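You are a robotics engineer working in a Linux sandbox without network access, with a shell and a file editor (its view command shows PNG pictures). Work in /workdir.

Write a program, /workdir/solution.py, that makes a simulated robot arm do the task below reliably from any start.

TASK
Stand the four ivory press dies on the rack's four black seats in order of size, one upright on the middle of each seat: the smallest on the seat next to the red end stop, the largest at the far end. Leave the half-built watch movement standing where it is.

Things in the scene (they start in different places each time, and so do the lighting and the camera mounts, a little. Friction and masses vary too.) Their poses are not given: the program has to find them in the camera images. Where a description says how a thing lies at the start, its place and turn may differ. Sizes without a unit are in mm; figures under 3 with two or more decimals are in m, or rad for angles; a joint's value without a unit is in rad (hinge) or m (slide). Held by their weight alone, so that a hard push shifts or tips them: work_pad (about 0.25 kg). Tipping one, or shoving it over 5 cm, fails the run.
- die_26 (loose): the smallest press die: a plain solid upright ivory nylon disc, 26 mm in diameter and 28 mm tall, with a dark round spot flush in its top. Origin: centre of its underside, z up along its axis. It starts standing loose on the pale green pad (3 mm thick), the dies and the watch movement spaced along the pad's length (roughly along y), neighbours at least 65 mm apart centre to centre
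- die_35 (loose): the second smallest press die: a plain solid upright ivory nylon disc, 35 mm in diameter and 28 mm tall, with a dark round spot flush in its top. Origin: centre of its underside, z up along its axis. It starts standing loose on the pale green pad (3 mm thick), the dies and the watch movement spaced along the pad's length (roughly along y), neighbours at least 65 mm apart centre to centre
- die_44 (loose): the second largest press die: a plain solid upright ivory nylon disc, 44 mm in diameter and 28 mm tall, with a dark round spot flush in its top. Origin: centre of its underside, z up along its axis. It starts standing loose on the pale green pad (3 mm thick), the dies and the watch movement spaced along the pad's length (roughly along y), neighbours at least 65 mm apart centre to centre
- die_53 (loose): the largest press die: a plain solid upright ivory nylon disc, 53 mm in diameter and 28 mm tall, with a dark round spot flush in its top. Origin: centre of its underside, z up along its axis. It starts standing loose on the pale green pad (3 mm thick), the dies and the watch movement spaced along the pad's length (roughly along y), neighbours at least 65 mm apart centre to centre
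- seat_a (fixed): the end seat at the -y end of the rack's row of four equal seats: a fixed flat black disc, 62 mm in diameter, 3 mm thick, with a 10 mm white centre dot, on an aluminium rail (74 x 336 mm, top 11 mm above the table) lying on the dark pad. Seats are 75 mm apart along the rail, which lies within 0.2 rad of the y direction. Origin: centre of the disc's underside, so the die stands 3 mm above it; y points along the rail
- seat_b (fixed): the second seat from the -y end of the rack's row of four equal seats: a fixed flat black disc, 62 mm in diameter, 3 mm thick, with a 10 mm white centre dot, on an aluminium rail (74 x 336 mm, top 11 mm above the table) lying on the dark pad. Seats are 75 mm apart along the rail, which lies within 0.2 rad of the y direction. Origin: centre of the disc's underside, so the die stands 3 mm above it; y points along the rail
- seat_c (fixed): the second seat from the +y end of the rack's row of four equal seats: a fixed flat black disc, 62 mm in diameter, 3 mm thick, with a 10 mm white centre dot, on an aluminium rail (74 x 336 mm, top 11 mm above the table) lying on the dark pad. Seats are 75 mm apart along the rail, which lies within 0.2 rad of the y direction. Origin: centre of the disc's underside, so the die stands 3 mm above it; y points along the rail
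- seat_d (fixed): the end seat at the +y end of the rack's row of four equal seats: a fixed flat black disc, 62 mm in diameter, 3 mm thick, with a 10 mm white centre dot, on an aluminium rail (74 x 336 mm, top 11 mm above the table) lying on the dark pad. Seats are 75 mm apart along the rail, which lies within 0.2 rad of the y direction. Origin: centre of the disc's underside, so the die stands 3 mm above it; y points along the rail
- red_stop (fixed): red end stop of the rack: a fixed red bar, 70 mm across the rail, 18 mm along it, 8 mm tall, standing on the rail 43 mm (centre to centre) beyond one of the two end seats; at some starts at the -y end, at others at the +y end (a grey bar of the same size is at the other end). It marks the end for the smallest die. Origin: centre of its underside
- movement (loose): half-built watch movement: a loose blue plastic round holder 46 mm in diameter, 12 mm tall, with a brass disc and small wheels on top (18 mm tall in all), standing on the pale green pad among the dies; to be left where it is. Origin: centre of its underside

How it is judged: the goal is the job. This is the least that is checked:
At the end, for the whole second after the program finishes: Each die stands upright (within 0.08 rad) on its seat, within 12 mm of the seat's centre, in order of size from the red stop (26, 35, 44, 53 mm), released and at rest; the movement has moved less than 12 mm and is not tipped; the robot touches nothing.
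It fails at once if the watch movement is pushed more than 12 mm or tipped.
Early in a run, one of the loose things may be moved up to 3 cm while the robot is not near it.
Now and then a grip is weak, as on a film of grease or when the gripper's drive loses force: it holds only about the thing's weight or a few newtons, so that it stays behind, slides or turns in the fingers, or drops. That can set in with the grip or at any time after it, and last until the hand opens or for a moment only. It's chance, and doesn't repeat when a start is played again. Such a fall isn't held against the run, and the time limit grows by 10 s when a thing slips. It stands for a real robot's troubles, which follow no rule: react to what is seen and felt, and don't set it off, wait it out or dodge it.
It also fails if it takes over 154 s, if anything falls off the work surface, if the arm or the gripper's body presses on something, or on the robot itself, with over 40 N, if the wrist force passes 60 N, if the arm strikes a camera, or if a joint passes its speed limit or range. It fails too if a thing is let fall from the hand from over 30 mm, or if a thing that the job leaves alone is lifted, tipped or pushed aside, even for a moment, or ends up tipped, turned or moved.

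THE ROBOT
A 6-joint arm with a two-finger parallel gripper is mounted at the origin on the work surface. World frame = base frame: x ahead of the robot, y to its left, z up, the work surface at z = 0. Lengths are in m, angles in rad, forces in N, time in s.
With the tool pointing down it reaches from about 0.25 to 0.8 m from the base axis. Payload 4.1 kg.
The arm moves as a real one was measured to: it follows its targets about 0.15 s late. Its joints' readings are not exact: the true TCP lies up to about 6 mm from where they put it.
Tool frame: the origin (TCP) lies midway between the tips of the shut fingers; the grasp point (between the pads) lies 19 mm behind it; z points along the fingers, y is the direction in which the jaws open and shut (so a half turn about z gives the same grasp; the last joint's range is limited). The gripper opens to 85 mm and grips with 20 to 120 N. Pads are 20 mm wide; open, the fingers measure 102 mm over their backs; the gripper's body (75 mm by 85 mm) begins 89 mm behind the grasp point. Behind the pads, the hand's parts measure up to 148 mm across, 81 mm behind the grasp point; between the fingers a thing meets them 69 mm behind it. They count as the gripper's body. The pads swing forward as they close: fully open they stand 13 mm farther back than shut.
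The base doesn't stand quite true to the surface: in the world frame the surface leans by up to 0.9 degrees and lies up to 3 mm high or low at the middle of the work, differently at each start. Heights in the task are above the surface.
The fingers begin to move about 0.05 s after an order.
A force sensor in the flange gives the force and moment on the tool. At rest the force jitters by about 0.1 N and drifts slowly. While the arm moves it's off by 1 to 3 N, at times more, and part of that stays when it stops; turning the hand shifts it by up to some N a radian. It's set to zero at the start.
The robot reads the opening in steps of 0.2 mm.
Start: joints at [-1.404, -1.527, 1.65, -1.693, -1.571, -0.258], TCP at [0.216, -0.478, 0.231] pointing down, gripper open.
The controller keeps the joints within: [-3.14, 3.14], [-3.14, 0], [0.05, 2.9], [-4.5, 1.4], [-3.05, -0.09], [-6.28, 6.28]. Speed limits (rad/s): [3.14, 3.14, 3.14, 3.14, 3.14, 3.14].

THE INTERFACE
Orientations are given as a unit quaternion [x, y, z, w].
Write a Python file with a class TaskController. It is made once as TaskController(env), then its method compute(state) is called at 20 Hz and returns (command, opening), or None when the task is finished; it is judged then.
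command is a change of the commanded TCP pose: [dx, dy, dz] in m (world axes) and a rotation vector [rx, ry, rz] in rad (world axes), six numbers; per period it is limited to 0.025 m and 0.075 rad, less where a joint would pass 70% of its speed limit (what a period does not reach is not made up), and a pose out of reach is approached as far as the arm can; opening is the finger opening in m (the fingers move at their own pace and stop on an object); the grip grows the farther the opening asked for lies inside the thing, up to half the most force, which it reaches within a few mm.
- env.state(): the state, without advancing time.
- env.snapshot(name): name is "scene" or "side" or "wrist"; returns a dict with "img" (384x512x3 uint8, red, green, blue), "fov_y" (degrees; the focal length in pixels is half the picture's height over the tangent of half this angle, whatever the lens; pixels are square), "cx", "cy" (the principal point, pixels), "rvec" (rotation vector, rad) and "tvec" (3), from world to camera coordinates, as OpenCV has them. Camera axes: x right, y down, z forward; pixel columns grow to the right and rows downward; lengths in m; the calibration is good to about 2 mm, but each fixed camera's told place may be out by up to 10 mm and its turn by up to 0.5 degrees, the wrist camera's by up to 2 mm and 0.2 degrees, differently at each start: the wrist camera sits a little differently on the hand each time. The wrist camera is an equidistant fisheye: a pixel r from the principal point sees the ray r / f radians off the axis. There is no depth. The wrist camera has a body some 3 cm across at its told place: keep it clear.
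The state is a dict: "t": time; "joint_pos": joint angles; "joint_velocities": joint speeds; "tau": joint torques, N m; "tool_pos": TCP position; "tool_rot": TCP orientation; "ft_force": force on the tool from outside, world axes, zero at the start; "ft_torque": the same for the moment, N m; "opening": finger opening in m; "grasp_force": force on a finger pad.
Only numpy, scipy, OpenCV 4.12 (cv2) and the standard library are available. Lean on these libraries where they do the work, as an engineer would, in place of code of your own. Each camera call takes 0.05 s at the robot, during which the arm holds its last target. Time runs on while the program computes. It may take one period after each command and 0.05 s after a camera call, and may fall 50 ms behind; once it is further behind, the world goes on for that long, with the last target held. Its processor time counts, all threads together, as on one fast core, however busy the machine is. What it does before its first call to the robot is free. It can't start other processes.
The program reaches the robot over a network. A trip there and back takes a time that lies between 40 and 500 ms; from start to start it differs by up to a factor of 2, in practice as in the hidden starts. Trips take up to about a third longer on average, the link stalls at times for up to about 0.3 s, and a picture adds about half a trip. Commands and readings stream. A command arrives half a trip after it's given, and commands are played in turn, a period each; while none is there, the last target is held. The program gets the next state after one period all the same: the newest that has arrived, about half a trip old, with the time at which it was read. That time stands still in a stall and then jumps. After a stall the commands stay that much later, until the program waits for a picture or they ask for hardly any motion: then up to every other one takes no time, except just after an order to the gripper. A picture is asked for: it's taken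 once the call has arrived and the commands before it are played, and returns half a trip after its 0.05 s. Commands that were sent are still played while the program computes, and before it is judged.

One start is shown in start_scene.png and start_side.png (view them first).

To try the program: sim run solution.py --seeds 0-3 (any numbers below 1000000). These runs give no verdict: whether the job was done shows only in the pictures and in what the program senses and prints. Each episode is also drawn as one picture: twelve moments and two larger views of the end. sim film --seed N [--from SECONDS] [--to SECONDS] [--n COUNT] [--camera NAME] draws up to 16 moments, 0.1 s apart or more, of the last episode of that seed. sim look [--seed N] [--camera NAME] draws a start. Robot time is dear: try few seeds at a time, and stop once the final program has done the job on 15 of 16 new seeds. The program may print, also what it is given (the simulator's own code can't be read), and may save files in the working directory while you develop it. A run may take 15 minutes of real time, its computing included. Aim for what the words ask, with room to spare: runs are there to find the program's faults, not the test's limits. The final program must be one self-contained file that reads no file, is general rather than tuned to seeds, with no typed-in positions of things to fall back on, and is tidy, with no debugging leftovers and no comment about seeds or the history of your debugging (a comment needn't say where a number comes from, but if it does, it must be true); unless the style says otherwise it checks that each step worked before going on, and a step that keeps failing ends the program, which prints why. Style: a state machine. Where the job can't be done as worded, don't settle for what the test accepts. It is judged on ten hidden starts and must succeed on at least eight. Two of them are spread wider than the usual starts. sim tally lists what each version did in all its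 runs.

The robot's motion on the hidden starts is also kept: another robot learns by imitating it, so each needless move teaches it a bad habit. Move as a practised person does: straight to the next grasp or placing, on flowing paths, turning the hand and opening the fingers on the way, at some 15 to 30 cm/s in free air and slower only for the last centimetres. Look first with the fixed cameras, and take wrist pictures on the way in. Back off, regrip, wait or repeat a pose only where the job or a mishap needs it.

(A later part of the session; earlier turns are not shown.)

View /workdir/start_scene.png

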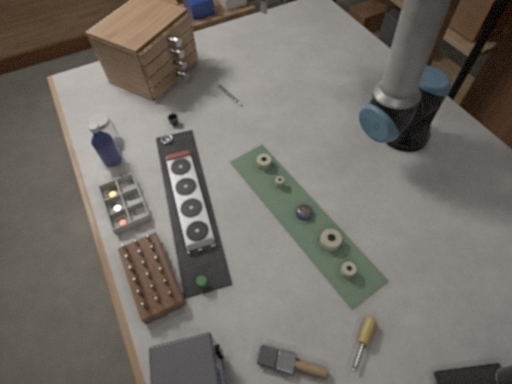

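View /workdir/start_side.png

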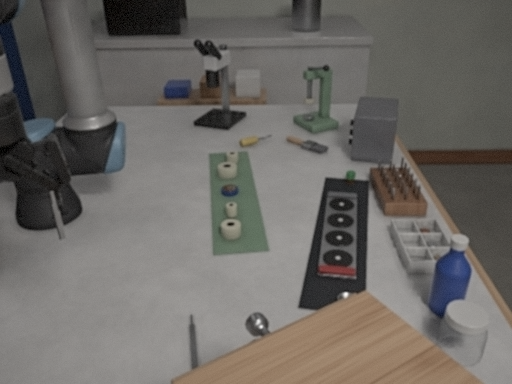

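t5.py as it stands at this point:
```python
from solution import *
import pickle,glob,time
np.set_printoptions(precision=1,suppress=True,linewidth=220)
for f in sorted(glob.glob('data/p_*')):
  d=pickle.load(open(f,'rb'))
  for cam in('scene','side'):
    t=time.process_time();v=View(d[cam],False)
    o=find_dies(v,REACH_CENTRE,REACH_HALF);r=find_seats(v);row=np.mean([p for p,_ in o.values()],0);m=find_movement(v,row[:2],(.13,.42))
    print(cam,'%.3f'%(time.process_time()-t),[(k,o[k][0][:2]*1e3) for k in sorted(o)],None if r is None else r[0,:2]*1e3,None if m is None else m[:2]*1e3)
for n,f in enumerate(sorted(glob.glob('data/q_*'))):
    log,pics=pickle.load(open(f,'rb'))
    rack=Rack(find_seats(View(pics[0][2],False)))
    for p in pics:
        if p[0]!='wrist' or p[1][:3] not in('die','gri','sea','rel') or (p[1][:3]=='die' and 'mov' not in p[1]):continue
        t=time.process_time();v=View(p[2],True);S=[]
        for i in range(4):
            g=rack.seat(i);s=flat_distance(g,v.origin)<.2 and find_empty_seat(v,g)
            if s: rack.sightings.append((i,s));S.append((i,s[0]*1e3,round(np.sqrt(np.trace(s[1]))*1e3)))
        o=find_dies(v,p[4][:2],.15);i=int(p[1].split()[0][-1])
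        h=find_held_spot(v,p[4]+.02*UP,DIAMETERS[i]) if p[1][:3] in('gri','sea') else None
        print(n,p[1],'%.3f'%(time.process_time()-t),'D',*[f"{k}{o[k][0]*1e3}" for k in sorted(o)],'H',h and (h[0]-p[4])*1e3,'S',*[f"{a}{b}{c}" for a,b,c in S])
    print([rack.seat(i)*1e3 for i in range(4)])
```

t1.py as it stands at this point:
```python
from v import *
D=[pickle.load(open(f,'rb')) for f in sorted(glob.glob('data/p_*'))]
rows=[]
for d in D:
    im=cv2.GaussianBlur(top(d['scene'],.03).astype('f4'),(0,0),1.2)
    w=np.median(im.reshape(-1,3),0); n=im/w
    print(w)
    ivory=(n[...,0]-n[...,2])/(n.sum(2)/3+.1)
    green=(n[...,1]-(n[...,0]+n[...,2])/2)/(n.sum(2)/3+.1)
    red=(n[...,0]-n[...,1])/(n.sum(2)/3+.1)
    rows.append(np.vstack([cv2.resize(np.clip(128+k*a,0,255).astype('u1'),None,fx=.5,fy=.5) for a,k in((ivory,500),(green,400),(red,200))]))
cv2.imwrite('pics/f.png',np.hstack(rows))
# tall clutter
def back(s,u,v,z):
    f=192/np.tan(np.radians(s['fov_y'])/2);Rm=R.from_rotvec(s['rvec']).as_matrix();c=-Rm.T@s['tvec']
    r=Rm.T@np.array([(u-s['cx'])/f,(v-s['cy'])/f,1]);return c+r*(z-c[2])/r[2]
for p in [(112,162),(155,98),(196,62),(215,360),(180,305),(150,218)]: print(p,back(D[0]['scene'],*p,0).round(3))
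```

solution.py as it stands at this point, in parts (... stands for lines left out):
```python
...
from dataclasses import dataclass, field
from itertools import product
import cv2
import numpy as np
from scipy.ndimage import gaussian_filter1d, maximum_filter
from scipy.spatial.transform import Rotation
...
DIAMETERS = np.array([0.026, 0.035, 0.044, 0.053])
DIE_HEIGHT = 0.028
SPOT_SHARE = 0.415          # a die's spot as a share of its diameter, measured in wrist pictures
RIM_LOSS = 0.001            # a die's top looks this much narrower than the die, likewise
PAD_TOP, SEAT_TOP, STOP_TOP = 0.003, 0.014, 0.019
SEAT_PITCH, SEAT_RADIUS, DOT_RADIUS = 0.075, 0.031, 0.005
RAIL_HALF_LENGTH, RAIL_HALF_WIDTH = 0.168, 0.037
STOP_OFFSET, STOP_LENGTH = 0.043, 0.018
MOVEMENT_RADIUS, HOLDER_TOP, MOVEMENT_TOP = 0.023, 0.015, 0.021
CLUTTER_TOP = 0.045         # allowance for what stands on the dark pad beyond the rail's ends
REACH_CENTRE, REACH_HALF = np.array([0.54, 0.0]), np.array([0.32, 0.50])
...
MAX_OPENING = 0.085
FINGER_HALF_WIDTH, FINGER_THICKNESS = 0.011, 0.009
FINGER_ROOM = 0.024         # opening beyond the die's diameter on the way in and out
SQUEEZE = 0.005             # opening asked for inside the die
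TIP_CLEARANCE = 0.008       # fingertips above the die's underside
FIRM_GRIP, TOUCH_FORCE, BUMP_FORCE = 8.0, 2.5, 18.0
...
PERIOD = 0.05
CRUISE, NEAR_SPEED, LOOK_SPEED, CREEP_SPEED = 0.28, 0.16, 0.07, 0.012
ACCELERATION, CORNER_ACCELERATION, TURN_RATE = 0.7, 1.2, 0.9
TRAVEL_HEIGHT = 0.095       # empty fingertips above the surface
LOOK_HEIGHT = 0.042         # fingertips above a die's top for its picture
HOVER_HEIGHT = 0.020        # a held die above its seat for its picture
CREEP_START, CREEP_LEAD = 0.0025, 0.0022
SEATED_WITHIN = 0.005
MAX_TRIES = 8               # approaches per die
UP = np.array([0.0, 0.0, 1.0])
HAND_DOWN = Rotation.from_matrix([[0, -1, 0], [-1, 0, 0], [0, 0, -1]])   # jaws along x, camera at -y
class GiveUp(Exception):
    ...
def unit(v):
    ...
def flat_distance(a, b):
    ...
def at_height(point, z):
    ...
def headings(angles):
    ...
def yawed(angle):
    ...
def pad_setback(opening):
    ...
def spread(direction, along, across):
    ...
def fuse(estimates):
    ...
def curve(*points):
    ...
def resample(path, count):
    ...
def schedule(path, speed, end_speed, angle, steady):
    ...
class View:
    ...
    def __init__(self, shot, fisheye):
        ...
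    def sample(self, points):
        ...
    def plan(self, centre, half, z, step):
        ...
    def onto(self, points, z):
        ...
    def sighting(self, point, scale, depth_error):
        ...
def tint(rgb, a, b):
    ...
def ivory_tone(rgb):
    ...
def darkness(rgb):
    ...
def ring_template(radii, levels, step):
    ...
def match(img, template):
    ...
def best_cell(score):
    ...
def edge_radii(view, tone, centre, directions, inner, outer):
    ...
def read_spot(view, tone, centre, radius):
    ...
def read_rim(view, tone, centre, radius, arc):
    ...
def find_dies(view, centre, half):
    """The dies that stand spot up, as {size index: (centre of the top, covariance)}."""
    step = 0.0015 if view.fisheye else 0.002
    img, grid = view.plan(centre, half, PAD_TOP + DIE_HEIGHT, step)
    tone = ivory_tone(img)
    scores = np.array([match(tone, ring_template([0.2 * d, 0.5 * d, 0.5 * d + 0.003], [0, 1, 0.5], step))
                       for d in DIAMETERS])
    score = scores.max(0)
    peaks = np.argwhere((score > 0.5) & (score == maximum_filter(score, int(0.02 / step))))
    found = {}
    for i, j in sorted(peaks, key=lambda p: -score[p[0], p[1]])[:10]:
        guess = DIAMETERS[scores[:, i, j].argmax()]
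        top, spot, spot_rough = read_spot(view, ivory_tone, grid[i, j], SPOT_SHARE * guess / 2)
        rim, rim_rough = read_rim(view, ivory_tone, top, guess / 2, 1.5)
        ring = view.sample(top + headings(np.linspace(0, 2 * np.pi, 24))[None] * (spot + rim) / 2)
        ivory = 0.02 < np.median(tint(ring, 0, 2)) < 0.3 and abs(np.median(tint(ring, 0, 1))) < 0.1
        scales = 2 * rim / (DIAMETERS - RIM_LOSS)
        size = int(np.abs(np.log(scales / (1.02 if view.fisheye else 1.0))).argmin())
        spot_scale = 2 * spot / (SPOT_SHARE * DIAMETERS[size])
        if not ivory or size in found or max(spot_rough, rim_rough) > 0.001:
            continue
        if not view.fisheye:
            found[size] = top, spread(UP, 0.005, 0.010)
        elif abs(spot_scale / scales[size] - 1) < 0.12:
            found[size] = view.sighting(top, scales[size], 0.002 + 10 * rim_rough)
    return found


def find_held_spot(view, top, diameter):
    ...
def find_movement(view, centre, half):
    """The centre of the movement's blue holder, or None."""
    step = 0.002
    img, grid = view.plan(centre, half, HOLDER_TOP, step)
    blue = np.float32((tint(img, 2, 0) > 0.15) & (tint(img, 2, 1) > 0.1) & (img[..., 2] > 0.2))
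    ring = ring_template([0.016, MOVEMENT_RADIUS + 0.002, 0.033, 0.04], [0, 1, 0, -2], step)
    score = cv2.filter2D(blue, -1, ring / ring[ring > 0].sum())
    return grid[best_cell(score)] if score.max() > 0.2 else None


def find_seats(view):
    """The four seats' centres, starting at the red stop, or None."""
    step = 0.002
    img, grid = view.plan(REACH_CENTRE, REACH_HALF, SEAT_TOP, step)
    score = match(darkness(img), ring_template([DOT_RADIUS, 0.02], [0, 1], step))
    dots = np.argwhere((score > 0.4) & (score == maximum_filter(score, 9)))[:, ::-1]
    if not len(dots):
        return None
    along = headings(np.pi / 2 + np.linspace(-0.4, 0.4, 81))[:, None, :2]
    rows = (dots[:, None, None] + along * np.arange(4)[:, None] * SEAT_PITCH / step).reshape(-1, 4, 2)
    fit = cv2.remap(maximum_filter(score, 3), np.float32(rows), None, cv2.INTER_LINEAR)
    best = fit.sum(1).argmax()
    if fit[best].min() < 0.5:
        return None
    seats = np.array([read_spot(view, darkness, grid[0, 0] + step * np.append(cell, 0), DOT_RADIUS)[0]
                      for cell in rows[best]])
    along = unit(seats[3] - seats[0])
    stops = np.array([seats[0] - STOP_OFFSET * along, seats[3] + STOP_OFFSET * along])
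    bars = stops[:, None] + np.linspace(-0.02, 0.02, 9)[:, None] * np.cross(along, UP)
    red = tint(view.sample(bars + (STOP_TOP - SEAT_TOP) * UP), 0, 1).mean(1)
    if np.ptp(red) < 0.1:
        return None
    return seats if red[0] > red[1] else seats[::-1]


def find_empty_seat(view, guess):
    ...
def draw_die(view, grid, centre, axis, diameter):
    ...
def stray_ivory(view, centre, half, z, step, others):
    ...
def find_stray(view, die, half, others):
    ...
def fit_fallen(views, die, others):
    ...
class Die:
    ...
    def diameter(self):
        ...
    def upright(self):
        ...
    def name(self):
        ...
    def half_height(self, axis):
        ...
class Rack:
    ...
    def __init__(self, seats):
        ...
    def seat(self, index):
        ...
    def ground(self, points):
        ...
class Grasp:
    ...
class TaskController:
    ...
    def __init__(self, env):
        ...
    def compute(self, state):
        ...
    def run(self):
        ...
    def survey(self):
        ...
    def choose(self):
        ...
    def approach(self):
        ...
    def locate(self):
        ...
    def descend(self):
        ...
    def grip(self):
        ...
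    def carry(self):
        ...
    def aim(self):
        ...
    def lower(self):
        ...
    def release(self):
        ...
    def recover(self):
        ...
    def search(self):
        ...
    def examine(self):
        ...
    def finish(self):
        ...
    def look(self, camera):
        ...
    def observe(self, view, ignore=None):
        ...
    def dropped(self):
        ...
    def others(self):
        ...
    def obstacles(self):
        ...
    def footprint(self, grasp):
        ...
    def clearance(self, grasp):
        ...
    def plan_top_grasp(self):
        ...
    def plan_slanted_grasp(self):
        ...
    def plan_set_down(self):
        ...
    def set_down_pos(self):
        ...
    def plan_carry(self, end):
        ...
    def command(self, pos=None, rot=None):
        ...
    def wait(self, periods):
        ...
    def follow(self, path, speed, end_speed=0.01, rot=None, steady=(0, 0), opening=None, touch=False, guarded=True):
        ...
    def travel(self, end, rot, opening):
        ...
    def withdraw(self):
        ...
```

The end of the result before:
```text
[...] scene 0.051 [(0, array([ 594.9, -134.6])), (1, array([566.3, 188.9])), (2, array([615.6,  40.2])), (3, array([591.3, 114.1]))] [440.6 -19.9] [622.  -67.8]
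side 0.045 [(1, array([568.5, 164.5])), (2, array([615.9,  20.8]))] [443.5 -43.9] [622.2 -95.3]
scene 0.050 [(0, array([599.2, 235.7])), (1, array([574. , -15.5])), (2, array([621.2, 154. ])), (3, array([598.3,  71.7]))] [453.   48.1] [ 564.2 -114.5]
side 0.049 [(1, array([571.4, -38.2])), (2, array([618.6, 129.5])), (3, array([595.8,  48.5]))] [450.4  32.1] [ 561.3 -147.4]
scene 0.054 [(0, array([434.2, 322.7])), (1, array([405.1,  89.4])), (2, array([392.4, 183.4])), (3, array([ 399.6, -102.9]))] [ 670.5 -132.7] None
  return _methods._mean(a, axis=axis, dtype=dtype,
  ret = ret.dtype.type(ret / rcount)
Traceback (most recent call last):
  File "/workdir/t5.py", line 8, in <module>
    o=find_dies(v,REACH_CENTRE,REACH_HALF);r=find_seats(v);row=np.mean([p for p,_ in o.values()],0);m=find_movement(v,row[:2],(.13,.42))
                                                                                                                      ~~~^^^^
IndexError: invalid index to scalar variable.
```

```bash
cd /workdir; cat > t6.py <<'E'
from solution import *
import pickle,glob,time
np.set_printoptions(precision=3,suppress=True,linewidth=220)
rows=[]
M=[(.482,.03),(.625,-.06),(.57,-.1),(.395,.005),(.685,.235),(.443,-.09),(.48,-.19),(.583,-.01)]
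for f,m in zip(sorted(glob.glob('data/p_*')),M):
  d=pickle.load(open(f,'rb'));col=[]
  for cam in('scene','side'):
    v=View(d[cam],False);img,g=v.plan(m,.06,.015,.0005)
    col+= [np.clip(img*150,0,255), np.clip(128+np.repeat(tint(img,2,0)[...,None],3,2)*300,0,255)]
  rows.append(np.vstack(col)[:960,:240])
  v=View(d['side'],False);img,g=v.plan(REACH_CENTRE,(.2,.3),.03,.002);print(np.median(img.reshape(-1,3),0))
cv2.imwrite('pics/f.png',np.hstack(rows)[...,::-1].astype('u1'))
E
python3 t6.py
```

View /workdir/pics/f.png

```text
[1.041 1.048 1.049]
[1.014 1.021 1.013]
[1.001 1.014 0.995]
[1.    1.021 1.004]
[0.992 0.998 0.988]
[0.789 0.802 0.786]
[0.844 0.846 0.837]
[1.051 1.074 1.055]
```

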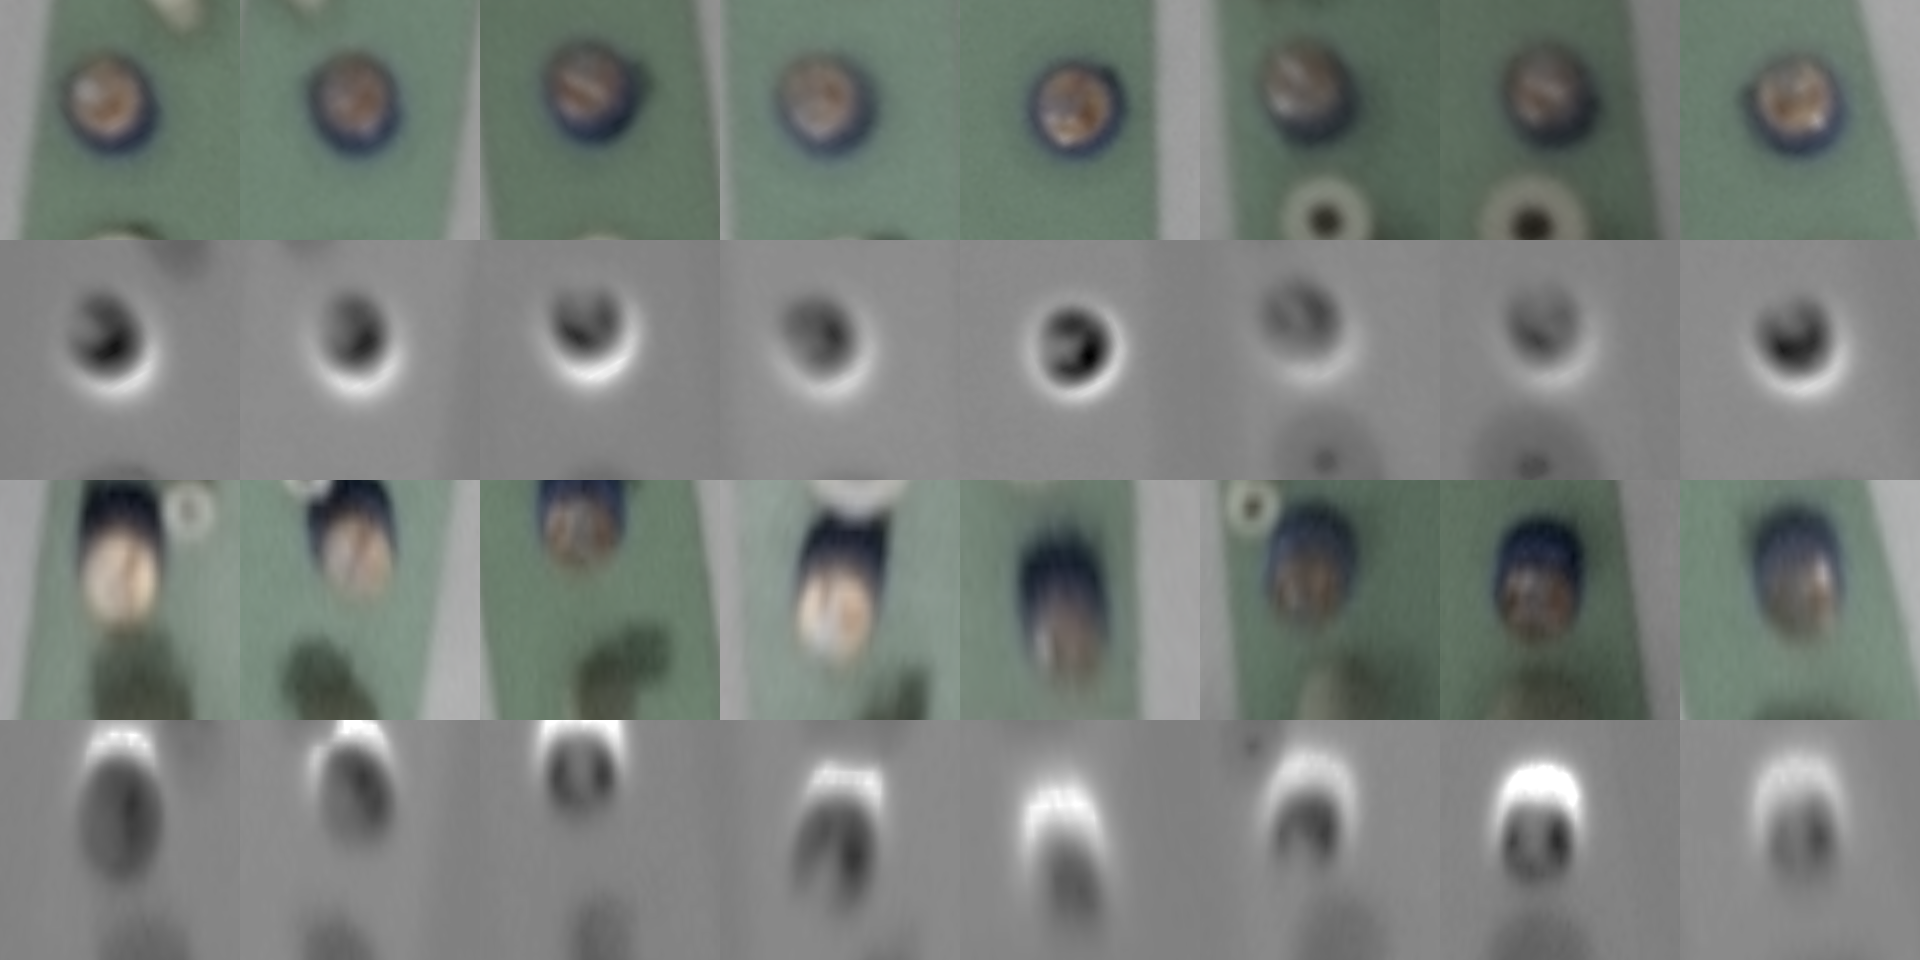

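```bash
cd /workdir; python3 - <<'E'
s=open('solution.py').read()
a=s.index('    blue = np.float32((tint(img, 2, 0)');b=s.index('def find_seats')
s=s[:a]+'''    warmth = tint(img, 0, 2)
    blue = np.clip(-warmth / 0.1 - 1, 0, 1) * (img[..., 2] > 0.25)
    brass = np.clip(warmth / 0.1 - 0.5, 0, 1) * (tint(img, 0, 1) < 0.45)
    ring = ring_template([0.017, MOVEMENT_RADIUS + 0.003, 0.032, 0.04], [0, 1, 0, -0.5], step)
    core = ring_template([0.015, 0.02], [1, 0], step)
    score = cv2.filter2D(blue, -1, ring / ring[ring > 0].sum()) * cv2.filter2D(brass, -1, core / core.sum())
    return grid[best_cell(score)] if score.max() > 0.04 else None


'''+s[b:]
s=s.replace('"""The centre of the movement\'s blue holder, or None."""','"""The centre of the movement, a brass disc in a blue holder, or None."""')
s=s.replace("ivory = 0.02 < np.median","ivory = 0.01 < np.median").replace("max(spot_rough, rim_rough) > 0.001:","max(spot_rough, rim_rough) > 0.7 * step:")
open('solution.py','w').write(s)
open('sdbg.py','w').write(s.replace("    return grid[best_cell(score)] if score.max() > 0.04","    print('   mv',score.max(),score[flat_distance(grid,grid[best_cell(score)])>.04].max())\n    return grid[best_cell(score)] if score.max() > 0.04"))
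E
sed -i "s/for cam in('scene','side')/for cam in('scene',)/; s/from solution/from sdbg/" t5.py; python3 t5.py
```

```text
   mv 0.21554899 2.6710684e-05
scene 0.197 [(0, array([510.2, -32.6])), (1, array([ 536.6, -183. ])), (2, array([ 515.4, -264.4])), (3, array([486.7, 120.3]))] [658.6 205.7] [478.2  24.1]
   mv 0.2259327 0.00022141481
scene 0.054 [(0, array([ 594.9, -134.6])), (1, array([566.3, 188.9])), (2, array([615.6,  40.2])), (3, array([591.3, 114.1]))] [440.6 -19.9] [624.  -67.8]
   mv 0.22801511 6.024972e-18
scene 0.053 [(0, array([599.2, 235.7])), (1, array([574. , -15.5])), (2, array([621.2, 154. ])), (3, array([598.3,  71.7]))] [453.   48.1] [ 564.2 -114.5]
   mv 0.16741692 6.24498e-18
scene 0.053 [(0, array([434.2, 322.7])), (1, array([405.1,  89.4])), (2, array([392.4, 183.4])), (3, array([ 399.6, -102.9]))] [ 670.5 -132.7] [387.8  -2.9]
   mv 0.27696237 1.0980117e-12
scene 0.053 [(0, array([660. ,  16.8])), (1, array([ 663.3, -165.2])), (2, array([661.6,  99.5])), (3, array([670.8, -83.1]))] [475.4 -80.7] [683.9 231. ]
   mv 0.05371109 0.001028561
scene 0.056 [(3, array([481.1,  89.4]))] [631.7 143.8] [ 439.1 -104.6]
   mv 0.048555244 0.0037377484
scene 0.054 [(0, array([ 464.9, -310.1])), (1, array([486.7, 113.6])), (2, array([472.8, -33.9])), (3, array([ 471.6, -124.5]))] [714.2  15.5] [ 472.  -200.7]
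   mv 0.24602991 6.526734e-18
scene 0.062 [(0, array([ 563.8, -125.2])), (1, array([640.5, 228.3])), (2, array([601.7, 172.6])), (3, array([602.1,  86.6]))] [ 381.3 -200.4] [582.  -17.4]
0 die0 moving 0.010 D 0[445.3 328.   35.5] H None S
0 grip0 0.009 D 0[445.8 328.4  35.3] H [ 0.4 -0.7 23. ] S
0 seat0 0.012 D 1[662.1 -97.8  33.3] H [-6.1  9.9 26.2] S 0[ 679.9 -126.3   14. ]20
0 rel0 0.011 D 0[ 670.8 -135.1   46.5] H None S
0 die1 moving 0.009 D 1[415.6  96.2  34.4] H None S
0 grip1 0.010 D 1[416.5  96.2  34.3] H [ 0.5 -1.2 22.4] S
0 seat1 0.014 D 0[ 671.4 -135.8   47.9] H [-11.9   5.   24.6] S
0 rel1 0.013 D 0[ 671.4 -136.1   48.6] 1[670.6 -59.6  46.8] H None S
0 die2 moving 0.008 D 2[403.1 189.1  35.6] H None S
0 grip2 0.010 D 2[404.  189.   36.1] H [ 0.6 -1.7 24.4] S
0 seat2 0.015 D 1[671.3 -60.6  46.3] 3[655.   36.4  56.8] H [-11.6   5.3  24.9] S 3[675.4 101.8  14.5]20
0 rel2 0.014 D 1[671.2 -60.8  45.7] 2[668.2  14.3  49. ] H None S
0 die3 moving 0.009 D 3[410.8 -97.1  35.2] H None S
0 grip3 0.012 D 3[411.6 -97.4  34.5] H [ 0.6 -1.7 22.2] S
0 seat3 0.014 D 2[668.6  14.2  49.2] H [-11.2  -9.9  21.6] S
0 rel3 0.014 D 2[668.7  14.   47.4] 3[667.1  89.8  49.9] H None S
[array([ 679.8, -127. ,   16.7]), array([678.4, -51.9,  17.5]), array([676.8,  23.7,  17.9]), array([675.4,  99.5,  17.5])]
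1 die0 moving 0.010 D 0[510.6 -44.7  30.4] H None S 3[662.5 -26.1  12.6]4
1 grip0 0.016 D H [ 0.1  0.2 18.5] S 3[662.9 -26.9  13.9]4
1 seat0 0.013 D H None S 1[662.  121.6  17.1]3
1 rel0 0.013 D H None S 0[662.3 197.9  14.8]20 1[662.2 121.   17.3]3
1 die1 moving 0.009 D 1[ 536.7 -201.1   32.6] 2[ 514.5 -285.7   26.8] H None S
1 grip1 0.010 D 1[ 537.2 -200.6   30.6] 2[ 514.8 -284.8   27.8] H [ 0.5 -0.3 18.6] S
1 seat1 0.015 D H [ -4.5 -13.9  19.7] S 2[661.4  46.6  16.1]3
1 rel1 0.014 D H None S 2[661.6  46.   16.3]3
1 die2 moving 0.009 D 2[ 514.7 -284.8   31.1] H None S
1 grip2 0.013 D 2[ 515.2 -284.4   29.6] H [ 0.5 -0.1 17.5] S
1 seat2 0.015 D 3[651.7  59.2  48.5] H [ -5.2 -13.2  17.9] S 3[660.9 -28.3  16.1]3
1 rel2 0.013 D 2[658.8  57.4  45.5] H None S 3[661.1 -29.   15.3]3
1 die3 moving 0.014 D 3[486.9 110.8  34.2] H None S 3[662.2 -28.5  13.3]4
1 grip3 0.019 D 3[488.4 111.4  32.2] H [ 0.9 -0.4 20.7] S
1 seat3 0.013 D H [-11.3   8.1  19.9] S
1 rel3 0.011 D 3[658.5 -17.4  45.6] H None S
[array([662.3, 197. ,  16.4]), array([662. , 121.3,  16.1]), array([661.5,  46.4,  15.8]), array([661.1, -28.6,  15.7])]
2 die0 moving 0.012 D 0[596.2 234.8  29.2] 2[618.7 150.8  31.7] H None S
2 grip0 0.015 D H [ 1.8  0.8 17.9] S
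2 seat0 0.014 D 1[573.4 -20.1  27.3] H None S 0[447.7  44.7  12. ]4 1[436.4 -31.   15.2]4
2 rel0 0.013 D 1[574.4 -19.9  27.8] H None S 0[448.2  44.8  13.3]6 1[436.8 -31.   16.1]3
2 die1 moving 0.015 D 1[570.  -20.3  32.7] 3[594.4  69.6  31.1] H None S 0[444.   46.2  10.9]5 1[434.5 -31.   15. ]4 2[ 423.  -106.    15.2]4
2 grip1 0.015 D 1[571.8 -20.1  32.2] H [ 1.8  0.2 19.2] S 2[ 422.  -106.4   14.8]3
2 seat1 0.016 D 1[575.2 -17.5  27. ] H None S 0[447.5  44.5  15.9]20 1[435.8 -29.7  14.3]4 2[ 424.4 -104.9   15.9]3
2 rel1 0.015 D 1[576.6 -17.2  27.5] H None S 0[447.8  44.3  16. ]20 1[436.3 -29.8  15. ]4 2[ 424.8 -105.1   15.8]3
2 die2 moving 0.012 D 0[596.5 236.9  28.6] 2[618.  151.6  31.3] 3[595.2  67.3  34.3] H None S 0[445.2  41.5  13.1]4
2 grip2 0.014 D 2[620.4 151.2  32.1] 3[595.4  67.   33.3] H [ 2.4  0.1 19.3] S
2 seat2 0.015 D 3[438.2 -74.2  51.4] H [10.3 10.3 19.8] S 2[ 424.1 -104.1   15.5]4 3[ 412.6 -179.1   15.4]3
2 rel2 0.014 D 2[ 431.6 -100.    44.3] H None S 1[435.8 -29.7  16.4]20 3[ 412.9 -179.1   16.2]3
2 die3 moving 0.015 D 1[572.5 -20.8  34.6] 3[594.6  68.2  32.2] H None S 0[444.8  43.6  12.6]4 1[435.1 -32.   15.7]4
2 grip3 0.015 D 1[572.4 -21.4  32. ] 3[597.1  68.   32.2] H [ 2.5 -0.5 20.2] S
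2 seat3 0.014 D 2[431.  -99.2  44. ] H [10.6  9.3 23.2] S
2 rel3 0.012 D 3[ 419.6 -173.6   44.9] H None S
[array([448. ,  43.5,  16.3]), array([436.3, -30.8,  16.5]), array([ 424.4, -104.9,   16.2]), array([ 412.5, -179. ,   15.7])]
```

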